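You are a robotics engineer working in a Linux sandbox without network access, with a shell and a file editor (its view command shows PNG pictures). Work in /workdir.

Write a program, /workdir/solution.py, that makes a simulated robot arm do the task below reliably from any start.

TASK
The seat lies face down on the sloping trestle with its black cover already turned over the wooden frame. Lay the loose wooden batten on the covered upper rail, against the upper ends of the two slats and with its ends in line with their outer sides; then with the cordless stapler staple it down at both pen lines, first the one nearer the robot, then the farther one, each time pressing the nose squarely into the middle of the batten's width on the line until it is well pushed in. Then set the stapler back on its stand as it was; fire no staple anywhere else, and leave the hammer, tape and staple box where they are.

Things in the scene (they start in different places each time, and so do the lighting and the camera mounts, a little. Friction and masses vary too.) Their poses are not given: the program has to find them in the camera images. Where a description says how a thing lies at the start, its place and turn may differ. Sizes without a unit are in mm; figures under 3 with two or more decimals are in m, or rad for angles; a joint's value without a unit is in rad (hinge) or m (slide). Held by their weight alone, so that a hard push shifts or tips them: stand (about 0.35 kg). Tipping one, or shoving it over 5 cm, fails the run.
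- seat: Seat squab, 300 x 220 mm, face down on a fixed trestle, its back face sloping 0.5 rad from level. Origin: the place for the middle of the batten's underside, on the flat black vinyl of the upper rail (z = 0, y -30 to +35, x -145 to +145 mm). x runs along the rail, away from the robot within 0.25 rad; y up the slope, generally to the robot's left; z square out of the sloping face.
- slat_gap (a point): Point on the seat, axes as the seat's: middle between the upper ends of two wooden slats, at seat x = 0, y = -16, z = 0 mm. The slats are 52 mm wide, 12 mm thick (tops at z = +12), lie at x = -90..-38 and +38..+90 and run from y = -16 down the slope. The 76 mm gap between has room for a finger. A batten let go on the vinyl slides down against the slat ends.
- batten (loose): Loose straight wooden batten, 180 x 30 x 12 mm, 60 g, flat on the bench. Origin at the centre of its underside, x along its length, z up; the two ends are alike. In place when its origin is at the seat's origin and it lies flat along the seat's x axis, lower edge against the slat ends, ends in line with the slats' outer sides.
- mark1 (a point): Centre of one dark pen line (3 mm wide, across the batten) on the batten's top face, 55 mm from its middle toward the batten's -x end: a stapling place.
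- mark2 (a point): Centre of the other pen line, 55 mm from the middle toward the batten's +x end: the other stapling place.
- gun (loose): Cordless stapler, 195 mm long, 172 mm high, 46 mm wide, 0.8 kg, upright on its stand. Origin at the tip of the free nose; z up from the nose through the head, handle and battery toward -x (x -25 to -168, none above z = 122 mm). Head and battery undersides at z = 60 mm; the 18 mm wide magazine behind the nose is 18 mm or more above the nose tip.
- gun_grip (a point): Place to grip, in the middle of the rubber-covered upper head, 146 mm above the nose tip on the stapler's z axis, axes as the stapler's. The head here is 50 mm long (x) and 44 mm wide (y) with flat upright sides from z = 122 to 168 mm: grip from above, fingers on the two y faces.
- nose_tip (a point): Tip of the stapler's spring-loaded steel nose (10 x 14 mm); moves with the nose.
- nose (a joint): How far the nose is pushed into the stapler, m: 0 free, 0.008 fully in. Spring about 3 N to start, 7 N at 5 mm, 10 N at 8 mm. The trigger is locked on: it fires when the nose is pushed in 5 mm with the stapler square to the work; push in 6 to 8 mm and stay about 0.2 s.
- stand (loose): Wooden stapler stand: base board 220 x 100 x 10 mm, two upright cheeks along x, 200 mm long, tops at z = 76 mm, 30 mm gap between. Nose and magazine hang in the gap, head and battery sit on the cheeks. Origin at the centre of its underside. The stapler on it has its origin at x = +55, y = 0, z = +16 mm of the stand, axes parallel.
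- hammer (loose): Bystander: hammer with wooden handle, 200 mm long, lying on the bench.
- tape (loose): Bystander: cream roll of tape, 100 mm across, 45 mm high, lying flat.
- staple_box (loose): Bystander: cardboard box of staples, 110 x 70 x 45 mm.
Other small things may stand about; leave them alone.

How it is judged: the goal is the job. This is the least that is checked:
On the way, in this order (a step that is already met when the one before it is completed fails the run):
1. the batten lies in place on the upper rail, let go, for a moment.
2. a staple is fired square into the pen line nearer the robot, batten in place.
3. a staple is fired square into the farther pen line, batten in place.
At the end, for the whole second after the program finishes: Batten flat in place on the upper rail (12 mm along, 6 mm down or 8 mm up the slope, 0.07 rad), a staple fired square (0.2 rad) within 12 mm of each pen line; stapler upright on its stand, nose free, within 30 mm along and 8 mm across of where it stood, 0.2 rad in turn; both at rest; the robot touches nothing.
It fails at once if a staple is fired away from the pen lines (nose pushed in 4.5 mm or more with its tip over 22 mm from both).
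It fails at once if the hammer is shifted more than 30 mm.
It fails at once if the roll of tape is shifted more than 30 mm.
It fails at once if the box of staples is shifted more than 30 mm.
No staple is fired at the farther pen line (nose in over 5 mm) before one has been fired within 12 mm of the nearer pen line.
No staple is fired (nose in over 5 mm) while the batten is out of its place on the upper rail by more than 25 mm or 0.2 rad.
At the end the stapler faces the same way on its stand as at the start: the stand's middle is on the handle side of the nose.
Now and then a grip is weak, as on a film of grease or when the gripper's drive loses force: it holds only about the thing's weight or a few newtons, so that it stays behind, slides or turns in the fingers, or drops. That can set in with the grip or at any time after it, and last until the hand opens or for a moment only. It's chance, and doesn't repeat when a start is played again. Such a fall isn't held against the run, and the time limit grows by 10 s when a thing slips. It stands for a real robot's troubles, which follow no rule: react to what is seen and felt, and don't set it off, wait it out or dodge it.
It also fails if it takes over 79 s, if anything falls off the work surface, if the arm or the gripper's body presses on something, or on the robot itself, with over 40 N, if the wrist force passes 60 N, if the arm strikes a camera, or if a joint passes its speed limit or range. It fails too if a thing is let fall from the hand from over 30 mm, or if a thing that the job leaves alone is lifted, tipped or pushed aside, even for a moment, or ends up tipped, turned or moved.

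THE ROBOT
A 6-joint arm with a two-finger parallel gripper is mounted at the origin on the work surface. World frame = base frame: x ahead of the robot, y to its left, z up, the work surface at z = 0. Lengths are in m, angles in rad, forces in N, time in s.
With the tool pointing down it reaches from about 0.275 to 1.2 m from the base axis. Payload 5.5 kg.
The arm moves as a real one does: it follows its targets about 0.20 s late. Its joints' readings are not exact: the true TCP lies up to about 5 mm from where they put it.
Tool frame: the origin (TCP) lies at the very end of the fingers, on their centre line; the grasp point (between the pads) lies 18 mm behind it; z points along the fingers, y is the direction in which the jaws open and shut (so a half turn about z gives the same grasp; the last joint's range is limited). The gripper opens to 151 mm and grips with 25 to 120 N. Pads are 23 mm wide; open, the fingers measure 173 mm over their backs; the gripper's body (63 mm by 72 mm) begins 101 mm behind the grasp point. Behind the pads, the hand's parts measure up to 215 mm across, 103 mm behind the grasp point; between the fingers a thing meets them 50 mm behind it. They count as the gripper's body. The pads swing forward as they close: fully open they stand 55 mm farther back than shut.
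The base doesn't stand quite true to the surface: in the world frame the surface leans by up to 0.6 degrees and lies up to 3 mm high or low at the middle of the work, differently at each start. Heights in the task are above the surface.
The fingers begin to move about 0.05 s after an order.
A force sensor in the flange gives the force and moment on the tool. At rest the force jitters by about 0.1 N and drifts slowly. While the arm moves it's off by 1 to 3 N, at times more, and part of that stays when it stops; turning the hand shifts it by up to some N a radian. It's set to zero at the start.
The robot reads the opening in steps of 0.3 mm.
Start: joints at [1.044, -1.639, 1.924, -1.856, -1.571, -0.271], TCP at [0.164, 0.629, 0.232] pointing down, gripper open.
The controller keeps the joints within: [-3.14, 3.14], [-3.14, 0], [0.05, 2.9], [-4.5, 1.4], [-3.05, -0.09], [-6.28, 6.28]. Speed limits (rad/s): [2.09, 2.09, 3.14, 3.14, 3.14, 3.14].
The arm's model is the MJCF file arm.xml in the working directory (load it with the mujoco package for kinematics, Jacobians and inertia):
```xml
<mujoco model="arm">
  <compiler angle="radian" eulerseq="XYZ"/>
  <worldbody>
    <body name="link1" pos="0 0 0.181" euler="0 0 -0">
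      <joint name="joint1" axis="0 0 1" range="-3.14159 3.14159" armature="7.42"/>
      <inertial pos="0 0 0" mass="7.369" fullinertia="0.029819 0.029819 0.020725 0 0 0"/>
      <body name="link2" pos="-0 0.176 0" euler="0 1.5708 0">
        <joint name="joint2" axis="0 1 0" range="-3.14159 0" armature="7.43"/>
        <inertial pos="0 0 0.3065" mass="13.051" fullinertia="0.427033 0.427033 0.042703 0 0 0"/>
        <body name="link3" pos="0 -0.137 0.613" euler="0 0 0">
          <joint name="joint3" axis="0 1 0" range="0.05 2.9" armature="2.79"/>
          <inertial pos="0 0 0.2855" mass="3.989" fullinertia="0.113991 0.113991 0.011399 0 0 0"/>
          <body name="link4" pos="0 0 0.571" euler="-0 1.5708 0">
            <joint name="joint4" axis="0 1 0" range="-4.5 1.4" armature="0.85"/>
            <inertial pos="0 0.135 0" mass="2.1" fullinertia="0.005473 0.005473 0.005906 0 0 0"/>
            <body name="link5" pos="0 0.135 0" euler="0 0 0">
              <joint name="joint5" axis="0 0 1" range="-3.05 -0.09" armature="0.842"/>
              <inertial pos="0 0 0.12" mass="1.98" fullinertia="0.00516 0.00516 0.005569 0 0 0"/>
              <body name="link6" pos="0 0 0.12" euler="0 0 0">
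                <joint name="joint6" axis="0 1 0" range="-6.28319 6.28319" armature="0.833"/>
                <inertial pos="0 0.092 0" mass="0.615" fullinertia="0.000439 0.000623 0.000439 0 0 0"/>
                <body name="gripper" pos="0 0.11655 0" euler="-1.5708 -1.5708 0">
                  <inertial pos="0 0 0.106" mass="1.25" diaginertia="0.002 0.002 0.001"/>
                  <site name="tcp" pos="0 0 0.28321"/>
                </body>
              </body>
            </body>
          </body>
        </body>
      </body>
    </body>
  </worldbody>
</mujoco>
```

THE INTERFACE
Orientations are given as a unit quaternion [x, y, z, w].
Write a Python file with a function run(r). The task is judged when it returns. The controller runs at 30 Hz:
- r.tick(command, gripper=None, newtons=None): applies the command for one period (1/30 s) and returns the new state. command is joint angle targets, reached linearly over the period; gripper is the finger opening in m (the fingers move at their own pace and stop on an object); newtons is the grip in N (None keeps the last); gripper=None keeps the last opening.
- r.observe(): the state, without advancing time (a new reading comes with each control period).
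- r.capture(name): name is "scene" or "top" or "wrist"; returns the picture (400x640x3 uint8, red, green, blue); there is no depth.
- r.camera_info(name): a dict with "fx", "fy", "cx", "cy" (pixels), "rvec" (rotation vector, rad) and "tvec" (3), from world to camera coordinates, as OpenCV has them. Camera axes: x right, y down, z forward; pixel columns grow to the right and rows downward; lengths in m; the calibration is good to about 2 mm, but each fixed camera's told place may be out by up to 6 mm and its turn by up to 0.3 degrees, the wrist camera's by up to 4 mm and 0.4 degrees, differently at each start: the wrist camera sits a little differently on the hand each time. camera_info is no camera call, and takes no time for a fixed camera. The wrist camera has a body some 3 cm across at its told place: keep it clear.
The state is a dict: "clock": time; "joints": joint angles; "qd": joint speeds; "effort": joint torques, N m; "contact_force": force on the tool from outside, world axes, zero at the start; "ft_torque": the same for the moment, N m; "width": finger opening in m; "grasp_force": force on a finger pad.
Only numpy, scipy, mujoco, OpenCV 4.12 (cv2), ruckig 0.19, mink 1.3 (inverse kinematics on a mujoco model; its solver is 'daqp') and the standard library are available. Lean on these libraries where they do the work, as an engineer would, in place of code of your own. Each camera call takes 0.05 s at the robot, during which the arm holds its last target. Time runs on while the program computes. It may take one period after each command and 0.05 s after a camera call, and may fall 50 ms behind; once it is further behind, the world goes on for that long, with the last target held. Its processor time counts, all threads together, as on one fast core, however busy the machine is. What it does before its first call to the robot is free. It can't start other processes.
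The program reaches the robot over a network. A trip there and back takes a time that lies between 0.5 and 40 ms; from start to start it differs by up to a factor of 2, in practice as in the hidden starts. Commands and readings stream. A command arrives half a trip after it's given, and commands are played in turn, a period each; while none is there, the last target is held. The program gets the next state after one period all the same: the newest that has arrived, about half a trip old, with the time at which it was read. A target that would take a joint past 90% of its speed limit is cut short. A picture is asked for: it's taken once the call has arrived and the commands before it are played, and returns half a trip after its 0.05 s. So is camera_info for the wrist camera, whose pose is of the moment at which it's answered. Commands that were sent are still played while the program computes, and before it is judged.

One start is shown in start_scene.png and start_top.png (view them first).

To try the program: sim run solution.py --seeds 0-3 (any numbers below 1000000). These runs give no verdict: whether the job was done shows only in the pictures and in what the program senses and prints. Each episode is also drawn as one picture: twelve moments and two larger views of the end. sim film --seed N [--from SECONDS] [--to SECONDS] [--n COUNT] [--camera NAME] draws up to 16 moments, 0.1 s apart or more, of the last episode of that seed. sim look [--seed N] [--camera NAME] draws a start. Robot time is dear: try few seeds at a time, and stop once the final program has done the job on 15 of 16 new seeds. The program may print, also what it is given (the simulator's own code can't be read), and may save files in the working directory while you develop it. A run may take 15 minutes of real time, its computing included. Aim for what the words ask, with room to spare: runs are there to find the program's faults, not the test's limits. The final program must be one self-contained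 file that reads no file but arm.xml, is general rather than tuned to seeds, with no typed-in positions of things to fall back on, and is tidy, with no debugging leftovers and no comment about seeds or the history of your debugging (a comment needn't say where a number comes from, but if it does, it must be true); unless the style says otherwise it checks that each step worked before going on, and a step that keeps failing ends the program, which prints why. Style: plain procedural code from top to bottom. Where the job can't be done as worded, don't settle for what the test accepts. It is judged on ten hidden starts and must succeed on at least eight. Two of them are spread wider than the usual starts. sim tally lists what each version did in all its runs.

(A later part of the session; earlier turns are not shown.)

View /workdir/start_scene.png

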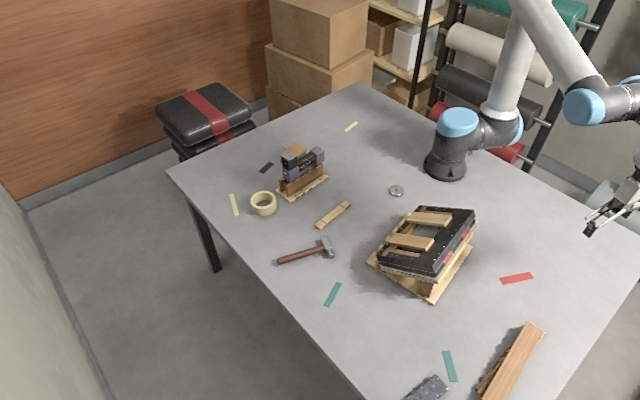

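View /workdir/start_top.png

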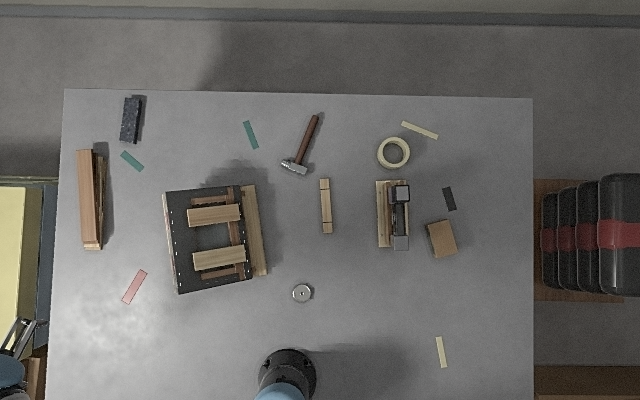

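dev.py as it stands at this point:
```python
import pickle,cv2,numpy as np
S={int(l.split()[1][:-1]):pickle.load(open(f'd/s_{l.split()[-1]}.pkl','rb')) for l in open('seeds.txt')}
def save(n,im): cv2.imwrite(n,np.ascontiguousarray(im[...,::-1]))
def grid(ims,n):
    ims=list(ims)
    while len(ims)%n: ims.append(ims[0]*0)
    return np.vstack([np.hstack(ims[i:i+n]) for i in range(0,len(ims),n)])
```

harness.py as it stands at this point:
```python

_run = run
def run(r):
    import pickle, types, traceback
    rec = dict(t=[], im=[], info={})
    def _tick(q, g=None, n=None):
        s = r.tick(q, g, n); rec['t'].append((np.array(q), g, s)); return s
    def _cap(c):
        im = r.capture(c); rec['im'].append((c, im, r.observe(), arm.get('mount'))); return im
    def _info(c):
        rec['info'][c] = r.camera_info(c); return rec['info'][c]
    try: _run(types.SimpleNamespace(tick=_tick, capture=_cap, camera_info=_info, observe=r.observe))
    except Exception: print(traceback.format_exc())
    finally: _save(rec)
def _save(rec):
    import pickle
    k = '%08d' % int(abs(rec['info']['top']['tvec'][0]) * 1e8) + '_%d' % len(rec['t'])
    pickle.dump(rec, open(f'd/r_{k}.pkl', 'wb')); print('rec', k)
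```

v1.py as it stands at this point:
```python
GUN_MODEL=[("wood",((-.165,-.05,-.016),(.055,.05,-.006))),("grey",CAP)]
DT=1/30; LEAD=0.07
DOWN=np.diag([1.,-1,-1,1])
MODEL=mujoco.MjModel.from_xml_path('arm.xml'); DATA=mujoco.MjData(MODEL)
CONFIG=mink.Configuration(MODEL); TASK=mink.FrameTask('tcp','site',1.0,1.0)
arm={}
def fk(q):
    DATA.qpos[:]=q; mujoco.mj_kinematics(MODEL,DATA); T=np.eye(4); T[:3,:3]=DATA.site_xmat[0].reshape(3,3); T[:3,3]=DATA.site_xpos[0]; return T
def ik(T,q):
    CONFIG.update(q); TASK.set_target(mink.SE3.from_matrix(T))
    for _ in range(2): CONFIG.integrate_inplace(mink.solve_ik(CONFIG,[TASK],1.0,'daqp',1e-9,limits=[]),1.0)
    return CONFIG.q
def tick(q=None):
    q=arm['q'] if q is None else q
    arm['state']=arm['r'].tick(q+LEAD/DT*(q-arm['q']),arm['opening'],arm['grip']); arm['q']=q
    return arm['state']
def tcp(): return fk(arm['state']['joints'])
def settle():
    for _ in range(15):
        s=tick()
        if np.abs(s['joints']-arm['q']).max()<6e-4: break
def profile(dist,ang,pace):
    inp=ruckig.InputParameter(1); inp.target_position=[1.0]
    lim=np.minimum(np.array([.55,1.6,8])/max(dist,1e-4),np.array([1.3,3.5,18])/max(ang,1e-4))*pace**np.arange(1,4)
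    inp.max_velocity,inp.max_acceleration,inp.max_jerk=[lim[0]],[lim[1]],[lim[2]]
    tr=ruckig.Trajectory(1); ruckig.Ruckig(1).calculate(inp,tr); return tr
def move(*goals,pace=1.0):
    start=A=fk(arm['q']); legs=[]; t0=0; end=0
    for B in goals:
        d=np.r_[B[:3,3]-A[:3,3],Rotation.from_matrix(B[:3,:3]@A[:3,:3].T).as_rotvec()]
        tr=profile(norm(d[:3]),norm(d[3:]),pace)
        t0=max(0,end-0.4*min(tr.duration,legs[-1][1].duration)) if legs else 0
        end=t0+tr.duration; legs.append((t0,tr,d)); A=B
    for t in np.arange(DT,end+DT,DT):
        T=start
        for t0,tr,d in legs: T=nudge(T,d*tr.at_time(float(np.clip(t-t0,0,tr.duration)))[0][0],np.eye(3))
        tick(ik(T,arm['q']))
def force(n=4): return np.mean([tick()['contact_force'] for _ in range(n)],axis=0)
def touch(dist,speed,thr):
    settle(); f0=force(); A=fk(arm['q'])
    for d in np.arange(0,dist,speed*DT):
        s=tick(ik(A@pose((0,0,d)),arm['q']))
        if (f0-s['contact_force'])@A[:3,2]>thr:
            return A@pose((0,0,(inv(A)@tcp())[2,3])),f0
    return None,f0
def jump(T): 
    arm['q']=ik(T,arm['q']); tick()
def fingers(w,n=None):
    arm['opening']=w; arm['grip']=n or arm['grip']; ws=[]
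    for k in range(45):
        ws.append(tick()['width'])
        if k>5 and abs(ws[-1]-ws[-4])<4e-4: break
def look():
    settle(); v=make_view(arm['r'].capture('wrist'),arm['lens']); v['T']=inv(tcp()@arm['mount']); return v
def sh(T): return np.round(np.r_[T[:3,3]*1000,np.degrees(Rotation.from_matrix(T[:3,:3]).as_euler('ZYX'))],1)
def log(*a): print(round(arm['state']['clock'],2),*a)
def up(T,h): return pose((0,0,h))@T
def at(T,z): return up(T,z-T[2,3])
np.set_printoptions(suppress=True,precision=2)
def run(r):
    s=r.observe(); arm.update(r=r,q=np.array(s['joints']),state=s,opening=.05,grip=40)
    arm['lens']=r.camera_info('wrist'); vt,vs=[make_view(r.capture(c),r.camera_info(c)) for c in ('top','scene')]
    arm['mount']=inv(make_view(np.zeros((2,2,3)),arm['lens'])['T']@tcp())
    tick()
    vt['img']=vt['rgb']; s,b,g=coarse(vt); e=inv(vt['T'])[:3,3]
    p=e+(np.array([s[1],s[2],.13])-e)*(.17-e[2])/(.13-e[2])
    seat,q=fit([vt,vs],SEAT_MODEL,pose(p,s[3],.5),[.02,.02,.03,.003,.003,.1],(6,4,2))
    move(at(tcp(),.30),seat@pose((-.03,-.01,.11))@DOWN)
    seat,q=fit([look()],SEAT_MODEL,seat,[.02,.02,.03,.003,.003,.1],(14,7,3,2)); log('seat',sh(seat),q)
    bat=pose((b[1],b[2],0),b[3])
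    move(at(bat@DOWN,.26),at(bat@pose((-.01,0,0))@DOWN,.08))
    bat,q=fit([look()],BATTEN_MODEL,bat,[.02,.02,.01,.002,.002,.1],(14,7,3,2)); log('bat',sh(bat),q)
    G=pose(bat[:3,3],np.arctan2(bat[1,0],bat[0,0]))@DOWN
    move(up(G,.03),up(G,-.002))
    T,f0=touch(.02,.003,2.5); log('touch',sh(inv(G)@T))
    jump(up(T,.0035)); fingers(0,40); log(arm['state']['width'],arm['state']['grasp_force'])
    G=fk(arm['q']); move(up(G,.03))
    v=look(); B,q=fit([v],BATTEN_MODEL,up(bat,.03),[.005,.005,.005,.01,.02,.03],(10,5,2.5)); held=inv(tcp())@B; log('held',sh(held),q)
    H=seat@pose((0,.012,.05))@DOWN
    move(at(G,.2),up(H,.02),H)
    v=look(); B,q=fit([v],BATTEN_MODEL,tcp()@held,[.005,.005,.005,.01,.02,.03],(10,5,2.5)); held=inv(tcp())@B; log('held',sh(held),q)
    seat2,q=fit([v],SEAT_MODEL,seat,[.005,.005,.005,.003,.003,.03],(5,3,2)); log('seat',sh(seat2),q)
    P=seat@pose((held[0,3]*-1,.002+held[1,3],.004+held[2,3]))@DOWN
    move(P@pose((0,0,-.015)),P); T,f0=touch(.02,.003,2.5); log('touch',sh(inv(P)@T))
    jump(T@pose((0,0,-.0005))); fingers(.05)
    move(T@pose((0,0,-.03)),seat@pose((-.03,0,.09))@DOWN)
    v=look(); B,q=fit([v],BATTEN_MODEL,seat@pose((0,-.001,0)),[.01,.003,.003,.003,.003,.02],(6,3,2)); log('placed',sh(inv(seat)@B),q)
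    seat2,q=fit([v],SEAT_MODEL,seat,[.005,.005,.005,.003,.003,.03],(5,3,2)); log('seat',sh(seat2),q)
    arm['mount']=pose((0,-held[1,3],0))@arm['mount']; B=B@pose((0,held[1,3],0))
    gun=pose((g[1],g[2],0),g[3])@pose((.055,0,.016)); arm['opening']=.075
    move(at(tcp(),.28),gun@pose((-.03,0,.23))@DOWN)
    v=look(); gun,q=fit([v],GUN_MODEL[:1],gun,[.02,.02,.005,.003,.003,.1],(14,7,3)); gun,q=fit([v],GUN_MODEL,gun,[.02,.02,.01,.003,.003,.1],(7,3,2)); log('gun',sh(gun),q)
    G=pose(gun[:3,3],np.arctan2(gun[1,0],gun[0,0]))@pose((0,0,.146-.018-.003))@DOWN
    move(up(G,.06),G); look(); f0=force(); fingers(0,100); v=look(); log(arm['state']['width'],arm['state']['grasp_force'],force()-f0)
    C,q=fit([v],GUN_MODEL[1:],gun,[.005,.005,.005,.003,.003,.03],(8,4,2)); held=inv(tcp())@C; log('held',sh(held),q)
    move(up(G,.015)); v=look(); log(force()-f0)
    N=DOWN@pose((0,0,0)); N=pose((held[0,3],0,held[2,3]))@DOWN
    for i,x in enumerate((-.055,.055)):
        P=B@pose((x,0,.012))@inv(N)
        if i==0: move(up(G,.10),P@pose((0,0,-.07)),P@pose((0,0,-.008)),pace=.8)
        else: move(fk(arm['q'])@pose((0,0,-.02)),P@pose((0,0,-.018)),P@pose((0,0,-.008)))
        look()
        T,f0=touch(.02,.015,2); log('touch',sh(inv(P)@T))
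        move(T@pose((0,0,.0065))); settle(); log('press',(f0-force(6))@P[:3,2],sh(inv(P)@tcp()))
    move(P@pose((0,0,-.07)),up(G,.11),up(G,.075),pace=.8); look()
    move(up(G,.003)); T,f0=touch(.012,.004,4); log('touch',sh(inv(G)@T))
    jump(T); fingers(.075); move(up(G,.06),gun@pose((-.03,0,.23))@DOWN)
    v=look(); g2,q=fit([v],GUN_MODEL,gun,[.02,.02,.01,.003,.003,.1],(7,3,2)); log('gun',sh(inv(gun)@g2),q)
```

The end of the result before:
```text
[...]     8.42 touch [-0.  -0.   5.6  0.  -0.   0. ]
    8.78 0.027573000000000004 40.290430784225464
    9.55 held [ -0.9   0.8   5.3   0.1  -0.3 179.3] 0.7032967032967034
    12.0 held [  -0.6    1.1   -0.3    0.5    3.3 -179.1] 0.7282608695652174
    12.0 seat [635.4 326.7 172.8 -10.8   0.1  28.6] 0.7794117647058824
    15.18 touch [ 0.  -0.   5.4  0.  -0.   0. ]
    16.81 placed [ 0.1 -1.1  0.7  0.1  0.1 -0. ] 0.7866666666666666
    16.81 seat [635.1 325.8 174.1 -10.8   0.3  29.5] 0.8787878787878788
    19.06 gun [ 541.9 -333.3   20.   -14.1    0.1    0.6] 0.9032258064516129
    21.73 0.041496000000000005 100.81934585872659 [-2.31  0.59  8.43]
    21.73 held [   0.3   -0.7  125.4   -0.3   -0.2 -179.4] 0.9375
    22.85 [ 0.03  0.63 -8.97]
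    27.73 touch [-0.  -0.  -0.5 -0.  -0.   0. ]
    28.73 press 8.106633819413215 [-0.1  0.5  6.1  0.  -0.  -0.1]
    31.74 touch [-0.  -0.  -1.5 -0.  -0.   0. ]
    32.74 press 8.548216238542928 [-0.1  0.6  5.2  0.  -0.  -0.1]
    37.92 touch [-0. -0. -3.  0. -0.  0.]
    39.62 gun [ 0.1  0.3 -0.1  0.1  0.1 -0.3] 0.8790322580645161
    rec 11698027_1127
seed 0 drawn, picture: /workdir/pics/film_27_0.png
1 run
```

```bash
cd /workdir; cat > show.py <<'E'
import sys,glob,os; from dev import *; import mujoco
np.set_printoptions(suppress=True,precision=2,linewidth=160)
M=mujoco.MjModel.from_xml_path('arm.xml'); D=mujoco.MjData(M)
def fk(q):
    D.qpos[:]=q; mujoco.mj_kinematics(M,D); T=np.eye(4); T[:3,:3]=D.site_xmat[0].reshape(3,3); T[:3,3]=D.site_xpos[0]; return T
def load(k): return pickle.load(open(f'd/r_{k}.pkl','rb'))
if __name__=='__main__':
  R=load(sys.argv[1])
  if len(sys.argv)==2:
    ims=[]
    for c,im,s,_ in R['im'][2:]:
        im=im.copy(); cv2.putText(im,'%.1f'%s['clock'],(5,20),0,.7,(255,255,0),2); ims.append(im)
    save('m.png',grid(ims,3 if len(ims)<16 else 4))
  for a in sys.argv[2:]:
    a=[float(x) for x in a.split(':')]; T0=None
    for q,g,s in R['t'][::int(a[2]) if len(a)>2 else 1]:
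        if a[0]<=s['clock']<=a[1]:
            T=fk(s['joints']); T0=T if T0 is None else T0
            print('%.2f'%s['clock'],'cmd %.2f'%((np.linalg.inv(T0)@fk(q))[2,3]*1000),(np.linalg.inv(T0)@T)[:3,3]*1000,'F',T[:3,:3].T@s['contact_force'],'M',T[:3,:3].T@s['ft_torque'],'%.1f %.1f'%(s['width']*1000,s['grasp_force']))
    print()
E
python show.py 11698027_1127; python show.py 11698027_1127 8.25:8.9 15.05:15.5 21.2:22.8:2 27.4:28.8:2 37:38.3:2
```

View /workdir/m.png

```text
8.25 cmd 0.65 [-0.  0.  0.] F [ 6.18  6.74 -0.5 ] M [-0.23  0.2   0.09] 50.0 0.0
8.28 cmd 0.75 [-0.01  0.02  0.09] F [ 6.06  6.5  -0.07] M [-0.24  0.19  0.09] 50.0 0.0
8.32 cmd 0.85 [0.02 0.03 0.18] F [ 6.1   6.33 -0.36] M [-0.23  0.2   0.07] 50.0 0.0
8.35 cmd 0.95 [ 0.01 -0.01  0.3 ] F [ 5.81  6.84 -0.76] M [-0.24  0.2   0.07] 50.0 0.0
8.38 cmd 1.05 [0.   0.03 0.39] F [ 5.83  6.4  -0.42] M [-0.25  0.2   0.07] 50.0 0.0
8.42 cmd 1.15 [0.02 0.01 0.46] F [ 3.15  5.5  -7.1 ] M [ 0.37 -0.95 -0.03] 50.0 3.4
8.45 cmd -3.04 [0.06 0.05 0.48] F [  1.31   4.67 -11.3 ] M [ 0.74 -1.66 -0.07] 50.0 5.3
8.48 cmd -3.04 [0.04 0.03 0.52] F [ -0.38   4.34 -14.56] M [ 1.09 -2.33 -0.14] 50.0 7.1
8.52 cmd -3.04 [0.08 0.04 0.44] F [  0.43   4.69 -11.08] M [ 0.85 -1.94 -0.1 ] 50.0 5.6
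8.55 cmd -3.04 [ 0.02 -0.29  0.17] F [ -3.21 -15.87 -29.35] M [ 9.56 -3.65 -0.25] 47.8 14.5
8.58 cmd -3.04 [ 0.26 -0.85 -0.58] F [  0.5    0.09 -22.34] M [ 5.06 -1.57 -0.03] 42.9 10.2
8.62 cmd -3.04 [ 0.5  -0.87 -1.29] F [  1.36  -6.19 -24.04] M [ 6.78 -1.26  0.01] 37.4 11.5
8.65 cmd -3.04 [ 0.64 -0.78 -1.92] F [  0.92 -12.55 -29.65] M [ 8.45 -1.48  0.01] 31.9 16.0
8.68 cmd -3.04 [ 0.81 -0.79 -2.48] F [  1.33  -6.68 -15.09] M [ 5.14 -1.77  0.  ] 27.8 41.2
8.72 cmd -3.04 [ 0.6  -0.32 -2.69] F [ 6.34  7.21 -0.47] M [-0.29  0.28  0.08] 27.6 40.3
8.75 cmd -3.04 [ 0.32 -0.06 -2.74] F [6.28 6.53 0.63] M [-0.23  0.25  0.08] 27.6 40.3
8.78 cmd -3.04 [ 0.15 -0.06 -2.76] F [6.42 6.41 0.9 ] M [-0.25  0.21  0.07] 27.6 40.3
8.82 cmd -3.19 [ 0.09  0.01 -2.81] F [5.76 6.38 1.17] M [-0.25  0.19  0.09] 27.6 40.3
8.85 cmd -4.16 [ 0.03 -0.01 -2.84] F [6.03 6.44 1.02] M [-0.24  0.18  0.08] 27.6 40.3
8.88 cmd -6.34 [-0.03 -0.03 -2.86] F [5.94 6.55 1.01] M [-0.24  0.2   0.08] 27.6 40.3

15.07 cmd 0.66 [ 0.  0. -0.] F [ 6.8   5.95 -4.61] M [-1.84  0.24  0.09] 27.6 40.5
15.11 cmd 0.76 [ 0.   -0.03  0.11] F [ 6.88  5.93 -4.42] M [-1.86  0.23  0.1 ] 27.6 40.5
15.14 cmd 0.86 [ 0.05 -0.03  0.16] F [ 6.34  6.   -4.76] M [-1.86  0.23  0.09] 27.6 40.6
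15.18 cmd 0.96 [ 0.05 -0.05  0.25] F [ 6.04  6.02 -6.57] M [-1.89  0.03  0.08] 27.6 41.4
15.21 cmd -0.25 [ 0.07 -0.06  0.3 ] F [ 4.4   6.89 -9.23] M [-2.03 -0.59  0.07] 27.6 43.2
15.24 cmd -0.25 [ 0.06 -0.08  0.36] F [  3.21   7.02 -12.06] M [-2.17 -1.19  0.04] 27.6 45.0
15.28 cmd -0.25 [ 0.09 -0.09  0.33] F [  2.33   7.62 -13.57] M [-2.29 -1.5   0.03] 27.6 45.9
15.31 cmd -0.25 [ 0.1  -0.07  0.31] F [ 7.53  5.92 -3.63] M [-1.78  0.4   0.07] 30.3 0.5
15.34 cmd -0.25 [ 0.09 -0.04  0.27] F [ 6.91  5.81 -3.58] M [-1.7   0.25  0.09] 35.2 0.0
15.38 cmd -0.25 [ 0.04 -0.02  0.2 ] F [ 7.3   5.7  -3.74] M [-1.71  0.26  0.08] 40.7 0.0
15.41 cmd -0.25 [-0.01 -0.06  0.1 ] F [ 7.29  5.71 -4.17] M [-1.71  0.25  0.08] 45.9 0.0
15.44 cmd -0.25 [ 0.05 -0.05 -0.02] F [ 7.05  5.66 -3.83] M [-1.69  0.27  0.09] 49.4 0.0
15.47 cmd -0.25 [ 0.   -0.06 -0.07] F [ 7.22  5.84 -3.49] M [-1.71  0.28  0.07] 50.0 0.0

21.23 cmd 0.72 [ 0. -0.  0.] F [ 5.9   7.05 -8.49] M [ 0.04 -0.56  0.02] 41.5 100.8
21.29 cmd 0.72 [-0.02 -0.03  0.02] F [ 5.84  6.77 -8.52] M [ 0.04 -0.56  0.02] 41.5 100.8
21.36 cmd 0.72 [-0.    0.02  0.01] F [ 5.63  6.83 -8.71] M [ 0.03 -0.55  0.02] 41.5 100.8
21.43 cmd 0.72 [ 0.02 -0.01  0.02] F [ 5.68  6.69 -8.67] M [ 0.04 -0.56  0.01] 41.5 100.8
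21.49 cmd 0.72 [-0.   -0.01  0.01] F [ 5.42  6.81 -8.78] M [ 0.04 -0.54  0.01] 41.5 100.8
21.63 cmd 0.72 [-0.01 -0.02  0.02] F [ 5.62  7.   -8.53] M [ 0.04 -0.56  0.01] 41.5 100.8
21.70 cmd 0.72 [ 0.   -0.01  0.01] F [ 5.4   7.01 -8.58] M [ 0.04 -0.55  0.02] 41.5 100.8
21.77 cmd 0.57 [-0.01 -0.02  0.02] F [ 5.73  6.54 -8.82] M [ 0.04 -0.55  0.02] 41.5 100.8
21.83 cmd -2.58 [ 0.02 -0.    0.01] F [ 5.52  6.72 -8.61] M [ 0.03 -0.53  0.01] 41.5 100.8
21.90 cmd -9.34 [-0.04 -0.05 -0.1 ] F [ 9.2   7.81 -0.99] M [-0.57  0.87  0.02] 41.5 101.9
21.97 cmd -14.81 [-0.72 -0.52 -0.64] F [ 7.16  6.19 10.24] M [-0.17  0.36  0.09] 41.5 103.5
22.03 cmd -16.45 [-1.23 -0.88 -3.36] F [7.08 6.23 8.9 ] M [-0.17  0.33  0.11] 41.5 103.4
22.10 cmd -14.76 [-1.09 -0.79 -7.68] F [7.79 7.17 7.16] M [-0.25  0.37  0.1 ] 41.5 103.4
22.17 cmd -14.28 [ -0.86  -0.64 -11.22] F [7.58 6.47 7.51] M [-0.26  0.41  0.1 ] 41.5 103.4
22.23 cmd -14.28 [ -0.8   -0.59 -12.81] F [7.27 6.76 7.54] M [-0.26  0.43  0.1 ] 41.5 103.4
22.30 cmd -14.28 [ -0.89  -0.67 -13.26] F [7.51 6.21 8.51] M [-0.26  0.4   0.09] 41.5 103.4
22.37 cmd -14.28 [ -0.95  -0.72 -13.37] F [7.53 5.93 8.4 ] M [-0.22  0.38  0.09] 41.5 103.4
22.43 cmd -14.28 [ -0.97  -0.71 -13.42] F [7.82 6.12 8.31] M [-0.24  0.41  0.08] 41.5 103.4
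22.50 cmd -14.28 [ -1.    -0.74 -13.4 ] F [7.77 6.36 8.67] M [-0.25  0.4   0.11] 41.5 103.4
22.57 cmd -14.28 [ -1.    -0.74 -13.43] F [7.88 6.63 8.46] M [-0.25  0.41  0.08] 41.5 103.4
22.63 cmd -14.28 [ -1.    -0.72 -13.45] F [7.74 6.45 8.81] M [-0.25  0.39  0.09] 41.5 103.4
22.78 cmd -14.28 [ -0.99  -0.74 -13.44] F [7.86 6.47 8.75] M [-0.25  0.4   0.1 ] 41.5 103.4

27.40 cmd 2.51 [-0. -0. -0.] F [7.39 9.5  3.45] M [-3.37  0.34 -0.  ] 41.5 103.6
27.47 cmd 3.51 [-0.01  0.01  0.97] F [7.1  8.98 3.42] M [-3.36  0.36  0.03] 41.5 103.6
27.53 cmd 4.51 [-0.02 -0.01  1.97] F [8.56 9.28 3.74] M [-3.43  0.84  0.03] 41.5 103.6
27.60 cmd 5.51 [-0.   -0.    2.94] F [7.17 9.23 3.54] M [-3.36  0.39  0.02] 41.5 103.6
27.67 cmd 6.51 [-0.03  0.02  3.99] F [6.78 9.5  3.99] M [-3.36  0.38  0.03] 41.5 103.6
27.73 cmd 7.51 [-0.02  0.01  4.96] F [6.58 9.71 1.02] M [-3.44  0.18  0.04] 41.5 103.9
27.80 cmd 7.58 [ 0.13 -0.05  5.76] F [ 6.69  9.67 -0.29] M [-3.65  0.1   0.02] 41.5 104.1
27.87 cmd 11.32 [ 0.14 -0.04  6.55] F [ 6.37 10.36 -1.02] M [-3.63  0.13  0.03] 41.5 104.1
27.93 cmd 12.89 [ 0.23 -0.07  7.35] F [ 5.91 10.83 -2.45] M [-3.82 -0.01  0.04] 41.5 104.2
28.00 cmd 11.61 [ 0.31 -0.09  8.96] F [ 6.52 10.28 -2.96] M [-3.87  0.04  0.04] 41.5 104.3
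28.07 cmd 11.46 [ 0.32 -0.08 10.59] F [ 6.97 10.38 -3.62] M [-3.82  0.21  0.04] 41.5 104.4
28.13 cmd 11.46 [ 0.34 -0.1  11.3 ] F [ 6.54 10.12 -4.26] M [-3.92  0.18  0.03] 41.5 104.5
28.20 cmd 11.46 [ 0.41 -0.13 11.47] F [ 6.46 10.76 -4.32] M [-3.99  0.1   0.04] 41.5 104.6
28.27 cmd 11.46 [ 0.39 -0.09 11.57] F [ 6.43 10.71 -4.17] M [-4.01  0.08  0.05] 41.5 104.6
28.33 cmd 11.46 [ 0.43 -0.09 11.59] F [ 6.61 10.63 -4.49] M [-4.02  0.06  0.05] 41.5 104.6
28.40 cmd 11.46 [ 0.46 -0.11 11.54] F [ 6.4  10.68 -4.7 ] M [-4.04  0.05  0.04] 41.5 104.6
28.47 cmd 11.46 [ 0.42 -0.13 11.59] F [ 6.62 10.45 -4.81] M [-4.02  0.07  0.04] 41.5 104.6
28.53 cmd 11.46 [ 0.44 -0.11 11.59] F [ 6.63 10.43 -4.78] M [-4.03  0.05  0.03] 41.5 104.6
28.60 cmd 11.46 [ 0.43 -0.1  11.59] F [ 6.7  10.47 -4.63] M [-4.03  0.06  0.05] 41.5 104.6
28.67 cmd 11.46 [ 0.43 -0.12 11.6 ] F [ 6.63 10.8  -4.36] M [-4.03  0.06  0.04] 41.5 104.6
28.73 cmd 11.46 [ 0.44 -0.13 11.58] F [ 6.52 10.61 -4.48] M [-4.03  0.04  0.05] 41.5 104.6
28.80 cmd 10.34 [ 0.42 -0.13 11.6 ] F [ 6.67 10.7  -4.67] M [-4.03  0.06  0.04] 41.5 104.6

37.02 cmd 1.00 [-0. -0.  0.] F [11.37  6.38 -4.84] M [-0.04 -0.06  0.13] 41.5 105.2
37.09 cmd 1.00 [0.12 0.05 0.33] F [10.82  6.26 -6.24] M [ 0.17 -0.31  0.18] 41.5 105.3
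37.16 cmd 1.00 [0.18 0.1  0.4 ] F [10.5   6.15 -6.82] M [ 0.25 -0.38  0.18] 41.5 105.3
37.23 cmd 1.00 [0.21 0.1  0.45] F [10.68  6.3  -6.71] M [ 0.27 -0.41  0.19] 41.5 105.3
37.29 cmd 1.00 [0.23 0.1  0.48] F [10.56  6.15 -7.05] M [ 0.3  -0.41  0.19] 41.5 105.3
37.36 cmd 1.00 [0.25 0.13 0.47] F [10.81  6.06 -6.83] M [ 0.31 -0.43  0.19] 41.5 105.3
37.42 cmd 1.00 [0.25 0.1  0.48] F [10.79  6.14 -7.02] M [ 0.3  -0.44  0.2 ] 41.5 105.3
37.49 cmd 1.00 [0.23 0.14 0.5 ] F [10.55  6.47 -6.87] M [ 0.31 -0.42  0.19] 41.5 105.4
37.56 cmd 1.00 [0.27 0.08 0.49] F [10.67  5.96 -7.06] M [ 0.31 -0.44  0.2 ] 41.5 105.4
37.62 cmd 1.55 [0.28 0.09 0.45] F [10.57  6.55 -6.99] M [ 0.3  -0.45  0.2 ] 41.5 105.4
37.69 cmd 1.82 [0.26 0.11 0.53] F [10.8   6.23 -7.35] M [ 0.33 -0.42  0.21] 41.5 105.4
37.76 cmd 2.08 [0.31 0.14 0.69] F [11.1   6.18 -8.28] M [ 0.39 -0.35  0.22] 41.5 105.5
37.83 cmd 2.35 [0.39 0.17 0.83] F [11.47  5.9  -8.95] M [ 0.47 -0.31  0.25] 41.5 105.6
37.89 cmd 2.62 [0.46 0.21 0.96] F [ 10.49   6.81 -10.17] M [ 0.11 -0.38  0.31] 41.5 105.7
37.96 cmd 1.01 [0.51 0.3  1.06] F [  6.79   4.89 -17.33] M [ 1.04 -1.76  0.35] 41.5 106.4
38.02 cmd 1.01 [0.53 0.32 1.06] F [  4.49   3.82 -20.05] M [ 1.44 -2.41  0.33] 41.5 106.8
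38.09 cmd 1.01 [0.09 0.05 1.54] F [ 7.74  6.64 -0.24] M [-0.24  0.24  0.09] 49.1 0.0
38.16 cmd 1.01 [-0.1  -0.06  1.49] F [ 7.83  6.95 -0.23] M [-0.24  0.25  0.08] 59.8 0.0
38.23 cmd 1.01 [-0.11 -0.08  1.3 ] F [ 7.5   7.11 -0.63] M [-0.24  0.28  0.1 ] 70.4 0.0
38.29 cmd 1.01 [-0.1  -0.07  1.15] F [ 7.99  6.47 -0.19] M [-0.26  0.27  0.08] 74.8 0.0
```

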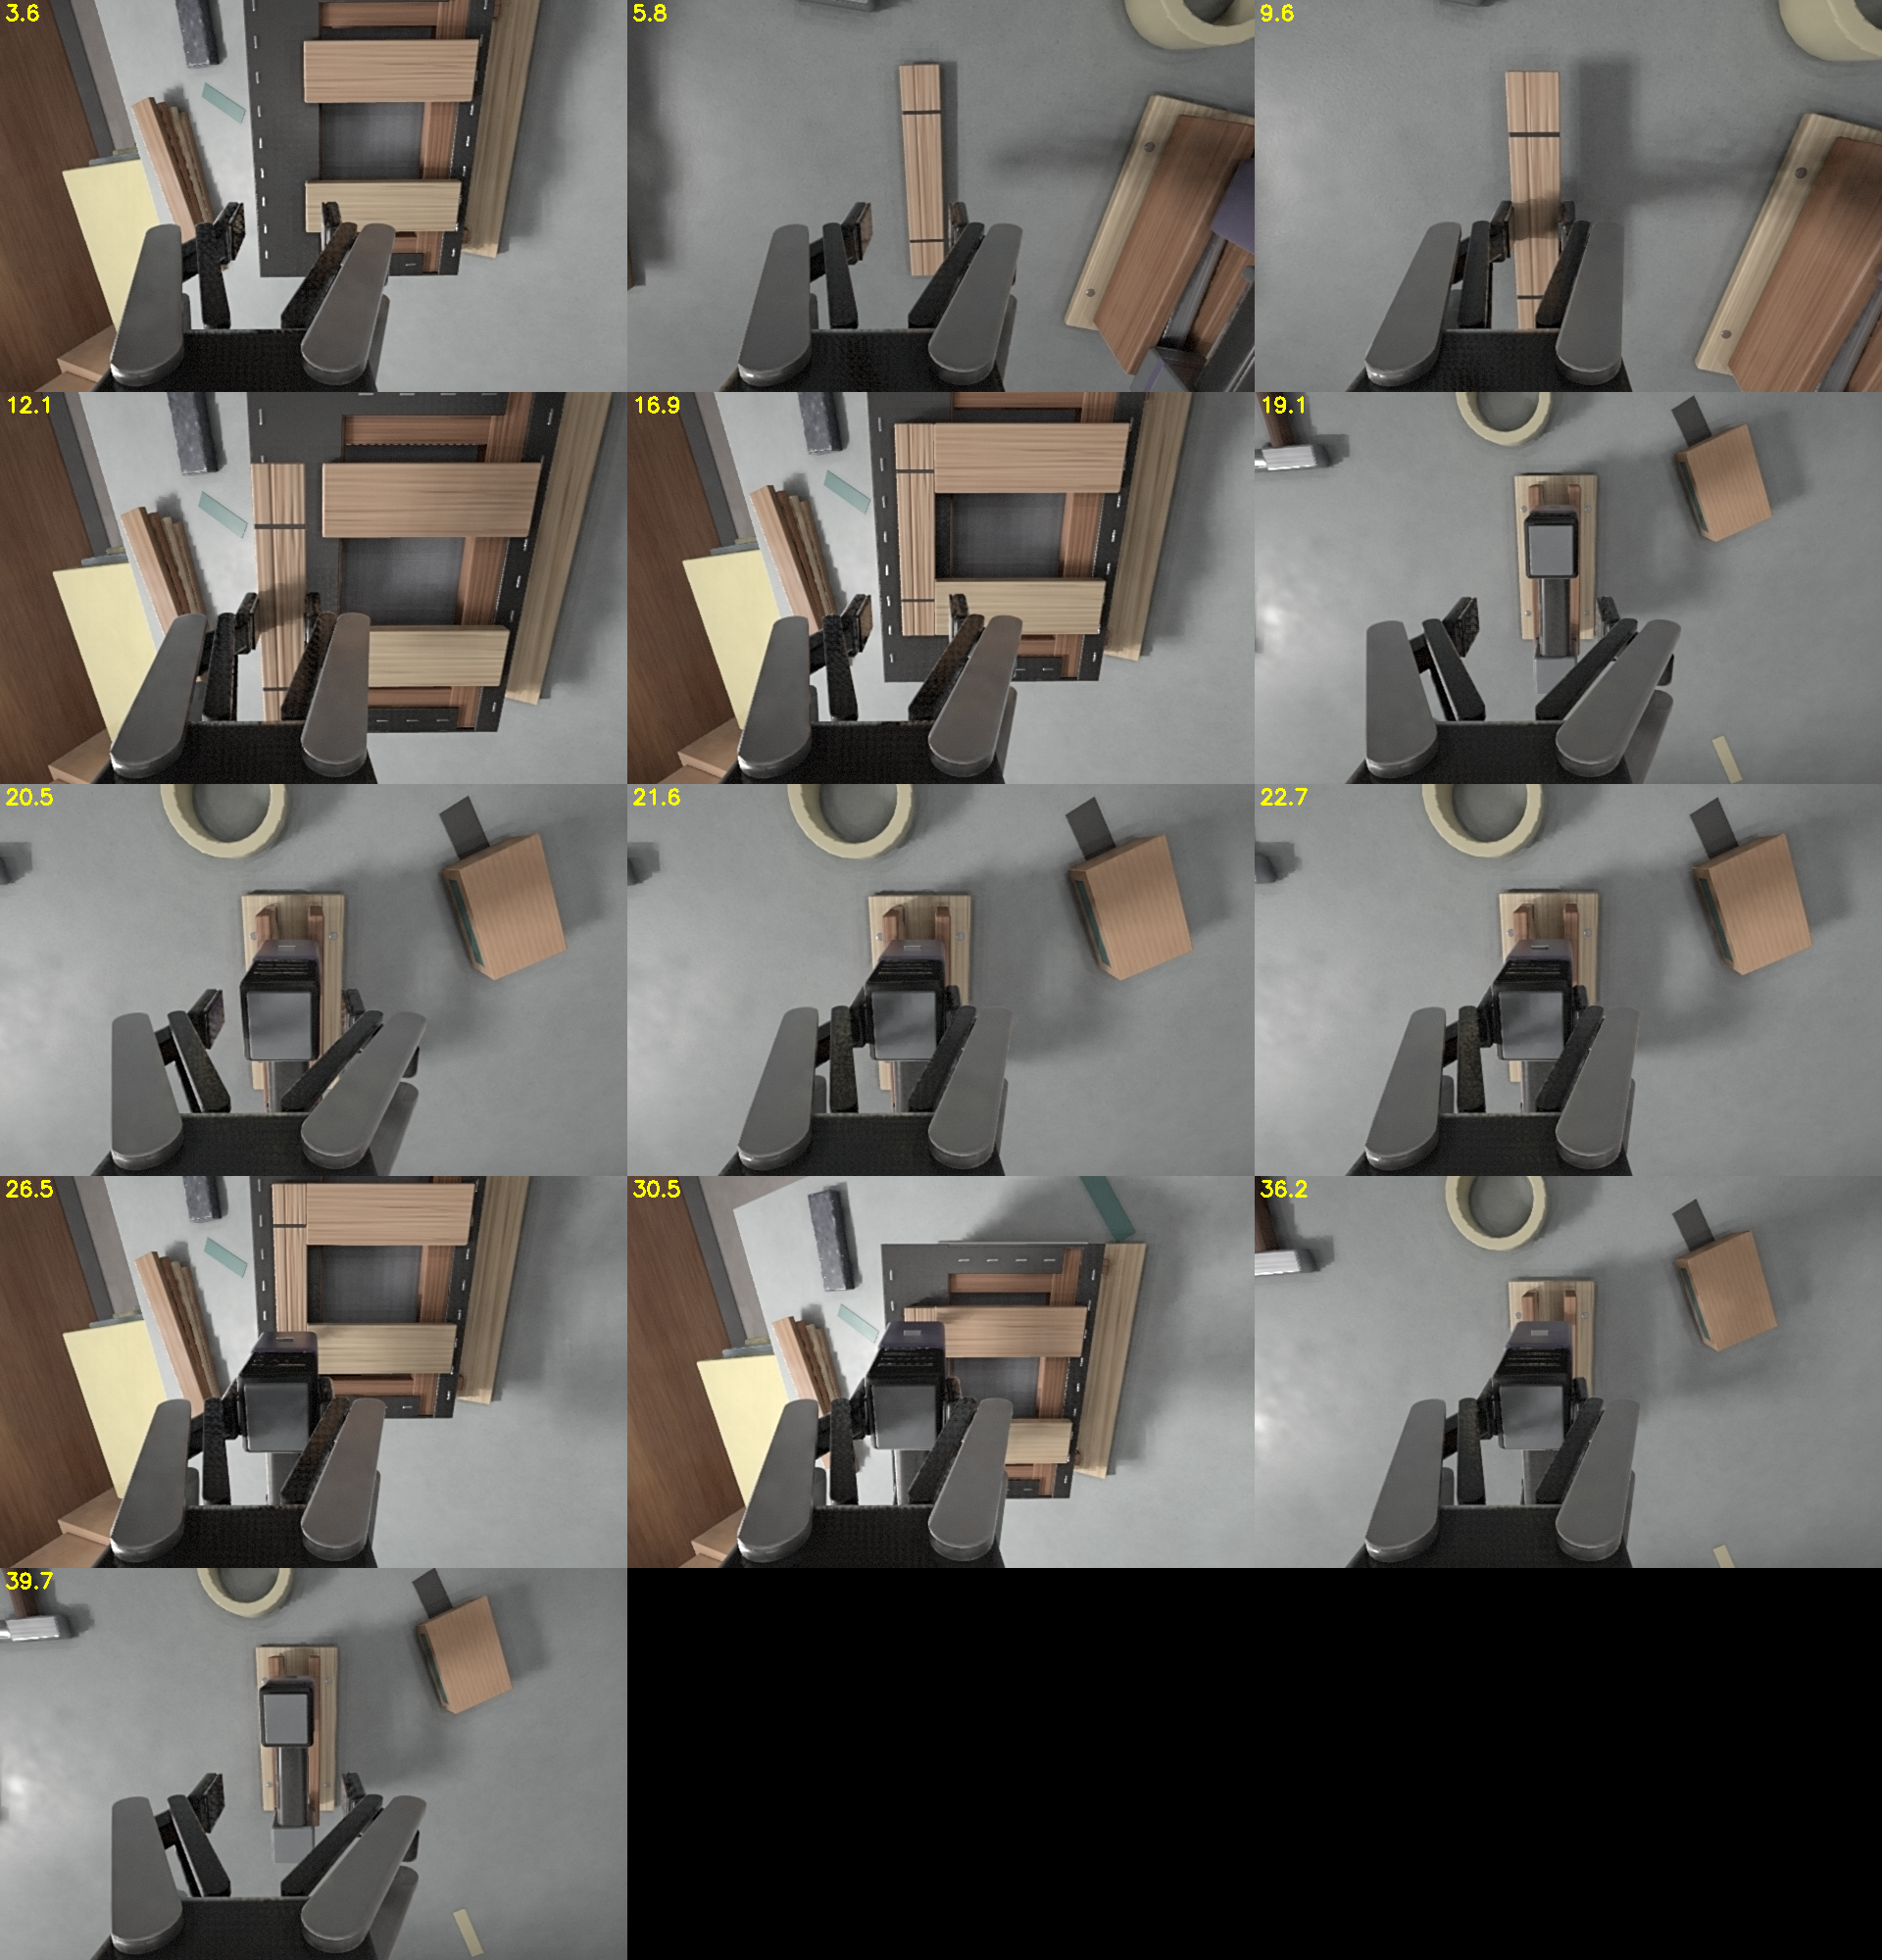

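```bash
cd /workdir; python - <<'E'
s=open('v1.py').read()
s=s.replace("jump(up(T,.0035)); fingers","jump(up(T,.005)); [tick() for _ in range(6)]; fingers").replace("up(G,.003)","up(G,.006)").replace("touch(.012,.004,4)","touch(.012,.006,5)")
open('v1.py','w').write(s)
E
(cat head.py; sed -n '/^CELL/,/^if __name__/p' coarse.py | sed '$d'; cat vis.py v1.py harness.py) > try.py; sim run try.py --seeds 1-8
```

```text
seed 1: ran (43.17 s, 0.88 s of it while the program computed)
  peaks (forces smoothed over 0.04 s; joint_speed as a share of its limit): {'wrist_N': 11.67, 'joint_speed': 0.62}
  printed:
    3.23 seat [567.9 378.4 170.1  10.6   0.8  28.8] 0.9318181818181818
    5.24 bat [519.2  -2.3   5.6  22.3   0.   -0. ] 0.8181818181818182
    8.48 touch [-0.  -0.   7.1 -0.  -0.   0. ]
    9.05 0.027573000000000004 41.159661412239075
    9.82 held [   0.3   -2.4    5.6    0.5    1.3 -178.7] 0.6896551724137931
    12.13 held [   0.4   -2.4    5.1    0.5    1.7 -178.7] 0.6153846153846154
    12.13 seat [568.3 378.4 169.4  10.6   0.7  28.8] 0.8088235294117647
    16.38 touch [-0.  -0.   8.7 -0.  -0.   0. ]
    17.98 placed [-0.6 -1.2  0.7 -0.1 -1.1 -0.2] 0.8933333333333333
    17.98 seat [568.2 377.  171.1  10.7   0.6  30. ] 0.8636363636363636
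    20.32 gun [ 534.4 -353.5   19.    -1.7    0.5   -0. ] 0.8709677419354839
    22.52 0.041496000000000005 101.17024053150544 [-1.05  1.66  7.02]
    22.52 held [ -4.9   0.9 126.4  -0.1  -2.1 179.9] 0.953125
    23.64 [-0.32  0.03 -9.48]
    28.82 touch [-0.   0.   2.4 -0.  -0.   0. ]
    29.82 press 8.810212130227738 [-0.2  0.4  9.1  0.  -0.  -0. ]
    33.17 touch [-0.  -0.   3.5 -0.  -0.   0. ]
    34.17 press 8.49390356097816 [-0.2  0.5 10.2  0.  -0.  -0. ]
    40.08 touch [-0.  -0.  -0.8  0.  -0.   0. ]
    41.77 gun [-0.1 -0.3  0.5 -0.  -0.  -0.1] 0.8629032258064516
    rec 09445260_1193
seed 2: ran (39.91 s, 0.91 s of it while the program computed)
  peaks (forces smoothed over 0.04 s; joint_speed as a share of its limit): {'wrist_N': 12.09, 'joint_speed': 0.62}
  printed:
    3.43 seat [604.5 251.7 169.3  -9.3   0.1  28.6] 0.8939393939393939
    5.41 bat [ 553.6 -106.7    1.8  -13.7   -0.     0. ] 0.9736842105263158
    7.72 touch [-0.  -0.   4.3  0.  -0.   0. ]
    8.29 0.0273 41.31163716316223
    9.06 held [ -0.1   1.9   3.    0.5   2.5 178.7] 0.735632183908046
    11.34 held [   0.3    1.7    1.5    0.6    3.1 -177.4] 0.6521739130434783
    11.34 seat [604.8 252.1 168.8  -9.3  -0.1  28.6] 0.7794117647058824
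    14.18 touch [ 0.   0.   4.4 -0.   0.   0. ]
    15.82 placed [-0.3 -0.8 -0.4  0.1  0.1 -0. ] 0.8783783783783784
    15.82 seat [604.6 251.7 168.5  -9.3   0.1  28.7] 0.9015151515151515
    17.73 gun [ 526.1 -221.7   15.4  -11.    -0.1    0.1] 0.9112903225806451
    20.41 0.041496000000000005 101.08417371026007 [-0.88  1.05  7.59]
    20.41 held [   1.9   -0.7  126.1    0.2    0.7 -179.7] 1.0
    21.52 [ 0.16  0.07 -7.53]
    26.18 touch [-0.  -0.   2.3 -0.  -0.   0. ]
    27.18 press 8.586724228618966 [-0.1  0.3  8.8  0.  -0.  -0. ]
    30.43 touch [-0.  -0.   1.8 -0.  -0.   0. ]
    31.43 press 8.487975519996159 [-0.1  0.4  8.3  0.  -0.  -0. ]
    36.77 touch [-0.  -0.  -0.7 -0.  -0.   0. ]
    38.47 gun [ 0.1  0.2 -0.4 -0.  -0.1  0. ] 0.9112903225806451
    rec 13108741_1094
seed 3: ran (28.72 s, 0.82 s of it while the program computed)
  peaks (forces smoothed over 0.04 s; joint_speed as a share of its limit): {'wrist_N': 10.28, 'joint_speed': 0.71}
  printed:
    3.25 seat [535.9 263.4 167.7   2.2  -0.1  28.6] 0.9242424242424242
    5.7 bat [ 502.5 -151.3    1.    68.9   -0.     0. ] 0.9625
    8.61 touch [ 0.  -0.   6.1 -0.   0.   0. ]
    9.18 0.0273 41.147249937057495
    9.94 held [   0.2    0.5    0.5    0.3   -1.7 -179.5] 0.5543478260869565
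    12.55 held [   0.    -0.1    0.9    0.9   -3.2 -179.5] 0.5543478260869565
    12.55 seat [536.3 263.4 166.9   2.1  -0.4  28.5] 0.7794117647058824
    15.67 touch [ 0.  -0.   5.2 -0.   0.   0. ]
    17.3 placed [ 0.1 -1.  -0.2  0.2  0.1 -0. ] 0.8918918918918919
    17.3 seat [535.9 262.9 167.6   2.1  -0.3  29. ] 0.8484848484848485
    19.58 gun [ 596.  -405.7   14.7   -2.4   -0.4    0.3] 0.9112903225806451
    21.78 0.041496000000000005 101.27742980484072 [ 0.89 -1.71  0.32]
    21.78 held [   0.7    0.2  124.5    0.1    0.4 -179.7] 0.890625
    22.59 [ 0.79 -0.44 -2.48]
    Traceback (most recent call last):
      File "/workdir/try.py", line 265, in run
        try: _run(types.SimpleNamespace(tick=_tick, capture=_cap, camera_info=_info, observe=r.observe))
             ~~~~^^^^^^^^^^^^^^^^^^^^^^^^^^^^^^^^^^^^^^^^^^^^^^^^^^^^^^^^^^^^^^^^^^^^^^^^^^^^^^^^^^^^^^^
      File "/workdir/try.py", line 248, in run
        T,f0=touch(.02,.015,2); log('touch',sh(inv(P)@T))
                                               ~~~~~~^~
    ValueError: matmul: Input operand 1 does not have enough dimensions (has 0, gufunc core with signature (n?,k),(k,m?)->(n?,m?) requires 1)
    
    rec 10816188_769
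seed 4: ran (40.53 s, 0.9 s of it while the program computed)
  peaks (forces smoothed over 0.04 s; joint_speed as a share of its limit): {'wrist_N': 9.91, 'joint_speed': 0.55}
  printed:
    3.42 seat [578.6 326.5 168.2  -9.2   0.5  28.5] 0.890625
    5.78 bat [ 626.8 -109.     3.1   52.1   -0.     0. ] 0.85
    7.35 touch [-0.  -0.   2.2  0.  -0.   0. ]
    7.92 0.0273 41.370221972465515
    8.65 held [  0.6   2.    0.9   0.2   2.3 177.3] 0.5164835164835165
    11.19 held [  0.4   1.4   2.1   0.2   2.3 178.5] 0.5494505494505495
    11.19 seat [579.1 326.8 166.7  -9.2   0.3  28.2] 0.7867647058823529
    13.31 touch [ 0.  -0.   2.2 -0.   0.   0. ]
    14.91 placed [-0.2 -0.8 -0.9  0.1  0.1 -0. ] 0.8648648648648649
    14.91 seat [578.9 325.9 168.5  -9.1   0.6  29. ] 0.8863636363636364
    17.26 gun [ 548.8 -375.7   17.1   -3.1    0.4   -0.2] 0.8870967741935484
    19.93 0.041496000000000005 101.21003865766966 [-1.12  0.48  6.92]
    19.93 held [ -0.5  -0.4 127.    0.2  -0.4 179.9] 0.921875
    21.05 [ 0.38  0.32 -7.63]
    26.3 touch [-0.  -0.   3.8 -0.  -0.   0. ]
    27.3 press 8.716313592411836 [-0.1  0.5 10.4  0.  -0.  -0. ]
    30.61 touch [-0.  -0.   2.9 -0.  -0.   0. ]
    31.61 press 8.745870688897305 [-0.1  0.5  9.4  0.  -0.  -0. ]
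    37.38 touch [-0.  -0.  -0.9  0.  -0.   0. ]
    39.08 gun [-0.1 -0.1 -0.2  0.  -0.  -0.4] 0.9032258064516129
    rec 10730919_1113
seed 5: ran (40.73 s, 0.85 s of it while the program computed)
  peaks (forces smoothed over 0.04 s; joint_speed as a share of its limit): {'wrist_N': 12.37, 'joint_speed': 0.55}
  printed:
    3.29 seat [548.3 347.3 168.9  -4.9   0.3  28.8] 0.9296875
    5.63 bat [ 426.  -190.4   -0.2   41.6   -0.1   -0. ] 0.881578947368421
    7.61 touch [ 0.  -0.   3.3 -0.   0.   0. ]
    8.18 0.027573000000000004 40.807655453681946
    8.94 held [  0.2   3.6  -0.3   0.1   2.2 178.1] 0.5113636363636364
    11.56 held [   0.4    2.     0.9    0.7    3.2 -176.8] 0.6195652173913043
    11.56 seat [548.7 347.8 168.4  -4.9   0.2  28.8] 0.7867647058823529
    13.63 touch [-0.   0.   2.2  0.  -0.   0. ]
    15.27 placed [-0.3 -0.9  0.1  0.   0.  -0. ] 0.88
    15.27 seat [548.4 346.7 168.8  -4.9   0.3  29.5] 0.9393939393939394
    17.61 gun [ 503.8 -377.6   13.    -9.2    0.     0.3] 0.9032258064516129
    20.32 0.041496000000000005 100.92910938310524 [-1.63  0.31  8.33]
    20.32 held [  -0.    -0.8  125.7   -0.1   -0.2 -179.7] 0.875
    21.43 [ 0.2  -0.14 -7.17]
    26.53 touch [-0.  -0.   1.3 -0.  -0.   0. ]
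    27.53 press 8.372618586277905 [-0.1  0.4  7.9  0.  -0.  -0. ]
    30.72 touch [-0.  -0.   0.8 -0.  -0.   0. ]
    31.72 press 8.715675535106545 [-0.   0.4  7.3  0.  -0.  -0. ]
    37.59 touch [-0.  -0.  -0.8 -0.  -0.   0. ]
    39.29 gun [ 0.1  0.   0.1  0.1 -0.1 -0.2] 0.9112903225806451
    rec 10970322_1122
seed 6: ran (42.98 s, 0.85 s of it while the program computed)
  peaks (forces smoothed over 0.04 s; joint_speed as a share of its limit): {'wrist_N': 21.07, 'joint_speed': 0.6}
  printed:
    3.27 seat [636.4 334.3 173.1  -0.7   0.7  28.6] 0.9090909090909091
    5.48 bat [ 537.1 -136.9    8.3   -9.2    0.1    0. ] 0.9753086419753086
    8.82 touch [-0.  -0.   7.4  0.  -0.   0. ]
    9.39 0.0273 41.288360953330994
    10.16 held [  0.3   1.3   7.2   0.2   0.5 175.5] 0.5934065934065934
    12.64 held [  0.4   1.2   7.1   0.4   0.4 175.6] 0.5714285714285714
    12.64 seat [636.8 334.2 172.6  -0.8   0.4  28.6] 0.7867647058823529
    18.26 touch [ 0.  -0.  12.7  0.  -0.   0. ]
    19.89 placed [-0.1 -1.   0.3 -0.  -0.6 -0. ] 0.8666666666666667
    19.89 seat [636.5 333.3 173.8  -0.7   0.5  29.4] 0.8939393939393939
    22.0 gun [ 520.3 -245.2   22.2  -12.6    0.5    0.1] 0.912
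    24.64 0.041496000000000005 101.11867549869802 [-0.57  1.85  7.11]
    24.64 held [ -4.5   1.7 125.2   0.3  -2.2 179.7] 0.9375
    25.75 [ 0.14  0.46 -8.11]
    30.19 touch [-0.  -0.  -4.1 -0.   0.   0. ]
    31.19 press 8.786470657660185 [-0.1  0.4  2.5  0.  -0.  -0. ]
    34.03 touch [-0. -0. -4. -0. -0.  0.]
    35.03 press 8.48398937268604 [-0.1  0.5  2.6  0.  -0.  -0. ]
    39.88 touch [ 0.   0.  -6.5  0.  -0.   0. ]
    41.58 gun [ 0.3 -0.2 -0.  -0.   0.1  0.1] 0.9112903225806451
    rec 13171584_1189
seed 7: ran (29.41 s, 0.91 s of it while the program computed)
  peaks (forces smoothed over 0.04 s; joint_speed as a share of its limit): {'wrist_N': 12.72, 'joint_speed': 0.59}
  printed:
    3.33 seat [562.7 311.  173.5  -5.8   0.   28.6] 0.921875
    5.81 bat [ 570.5 -155.     2.7  -77.5    1.8    0.4] 0.9629629629629629
    7.84 touch [-0.   0.   3.5  0.  -0.  -0. ]
    8.41 0.0273 41.338239312171936
    9.14 held [  -0.2   -0.     4.2   -0.6   -4.1 -179.1] 0.6304347826086957
    11.82 held [   2.1    2.1    0.8    6.2   -8.6 -179.5] 0.12222222222222222
    11.82 seat [563.3 310.9 173.1  -5.8  -0.1  28.7] 0.8235294117647058
    14.98 touch [ 0.   0.   5.4 -0.   0.   0. ]
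    16.75 placed [-0. -1. -0.  0.  0.  0.] 0.0
    16.75 seat [563.1 310.9 173.6  -5.8   0.1  28.6] 0.9242424242424242
    18.95 gun [ 622.9 -345.5   17.3   -7.7   -0.1    0.3] 0.9112903225806451
    21.37 0.042315000000000005 65.08028207041207 [ 0.81 -1.6   4.35]
    21.37 held [   0.1   -3.2  125.9   -0.1    0.  -179.6] 0.90625
    22.52 [ 0.16 -0.37 -8.47]
    Traceback (most recent call last):
      File "/workdir/try.py", line 265, in run
        try: _run(types.SimpleNamespace(tick=_tick, capture=_cap, camera_info=_info, observe=r.observe))
             ~~~~^^^^^^^^^^^^^^^^^^^^^^^^^^^^^^^^^^^^^^^^^^^^^^^^^^^^^^^^^^^^^^^^^^^^^^^^^^^^^^^^^^^^^^^
      File "/workdir/try.py", line 248, in run
        T,f0=touch(.02,.015,2); log('touch',sh(inv(P)@T))
                                               ~~~~~~^~
    ValueError: matmul: Input operand 1 does not have enough dimensions (has 0, gufunc core with signature (n?,k),(k,m?)->(n?,m?) requires 1)
    
    rec 11385192_790
seed 8: ran (43.52 s, 0.88 s of it while the program computed)
  peaks (forces smoothed over 0.04 s; joint_speed as a share of its limit): {'wrist_N': 14.72, 'joint_speed': 0.55}
  printed:
    3.41 seat [578.1 324.7 167.7  -9.2   0.5  27.8] 0.8863636363636364
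    5.99 bat [536.  -93.1   0.6 -85.8   1.9   0.2] 0.9876543209876543
    7.78 touch [-0.   0.   2.6  0.  -0.  -0. ]
    8.38 0.027573000000000004 41.23269259929657
    9.14 held [  0.2  -0.4   7.5   0.1   0.3 179.9] 0.6813186813186813
    11.88 held [  0.3  -1.4   7.4   0.4   0.5 179.9] 0.6593406593406593
    11.88 seat [578.5 324.9 167.7  -9.2   0.4  27.8] 0.7867647058823529
    16.73 touch [-0.  -0.  10.4  0.  -0.   0. ]
    18.37 placed [-0.2 -0.8  1.3  0.  -0.9  0.1] 0.92
    18.37 seat [578.2 324.3 167.6  -9.2   0.4  28.2] 0.9015151515151515
    20.75 gun [ 402.8 -346.1   18.     8.2    0.4   -0.2] 0.8951612903225806
    23.03 0.041496000000000005 101.3289960784914 [-0.5   1.23  6.5 ]
    23.03 held [  3.6   2.1 125.2   0.6   0.8 179.7] 0.953125
    24.15 [ 0.01  0.08 -8.08]
    29.23 touch [ 0.   0.   1.7 -0.  -0.   0. ]
    30.2 press 9.013717977028914 [-0.1  0.4  8.3  0.  -0.  -0. ]
    33.52 touch [ 0.  -0.   2.8 -0.   0.   0. ]
    34.52 press 8.912836660052795 [-0.1  0.4  9.3  0.  -0.  -0. ]
    40.37 touch [-0.  -0.  -0.7  0.  -0.   0. ]
    42.07 gun [ 0.1 -0.4  0.6 -0.   0.   0.3] 0.8870967741935484
    rec 14438741_1202
seed 1 drawn, picture: /workdir/pics/film_35_1.png
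seed 2 drawn, picture: /workdir/pics/film_35_2.png
seed 3 drawn, picture: /workdir/pics/film_35_3.png
seed 4 drawn, picture: /workdir/pics/film_35_4.png
seed 5 drawn, picture: /workdir/pics/film_35_5.png
seed 6 drawn, picture: /workdir/pics/film_35_6.png
seed 7 drawn, picture: /workdir/pics/film_35_7.png
seed 8 drawn, picture: /workdir/pics/film_35_8.png
8 run
```

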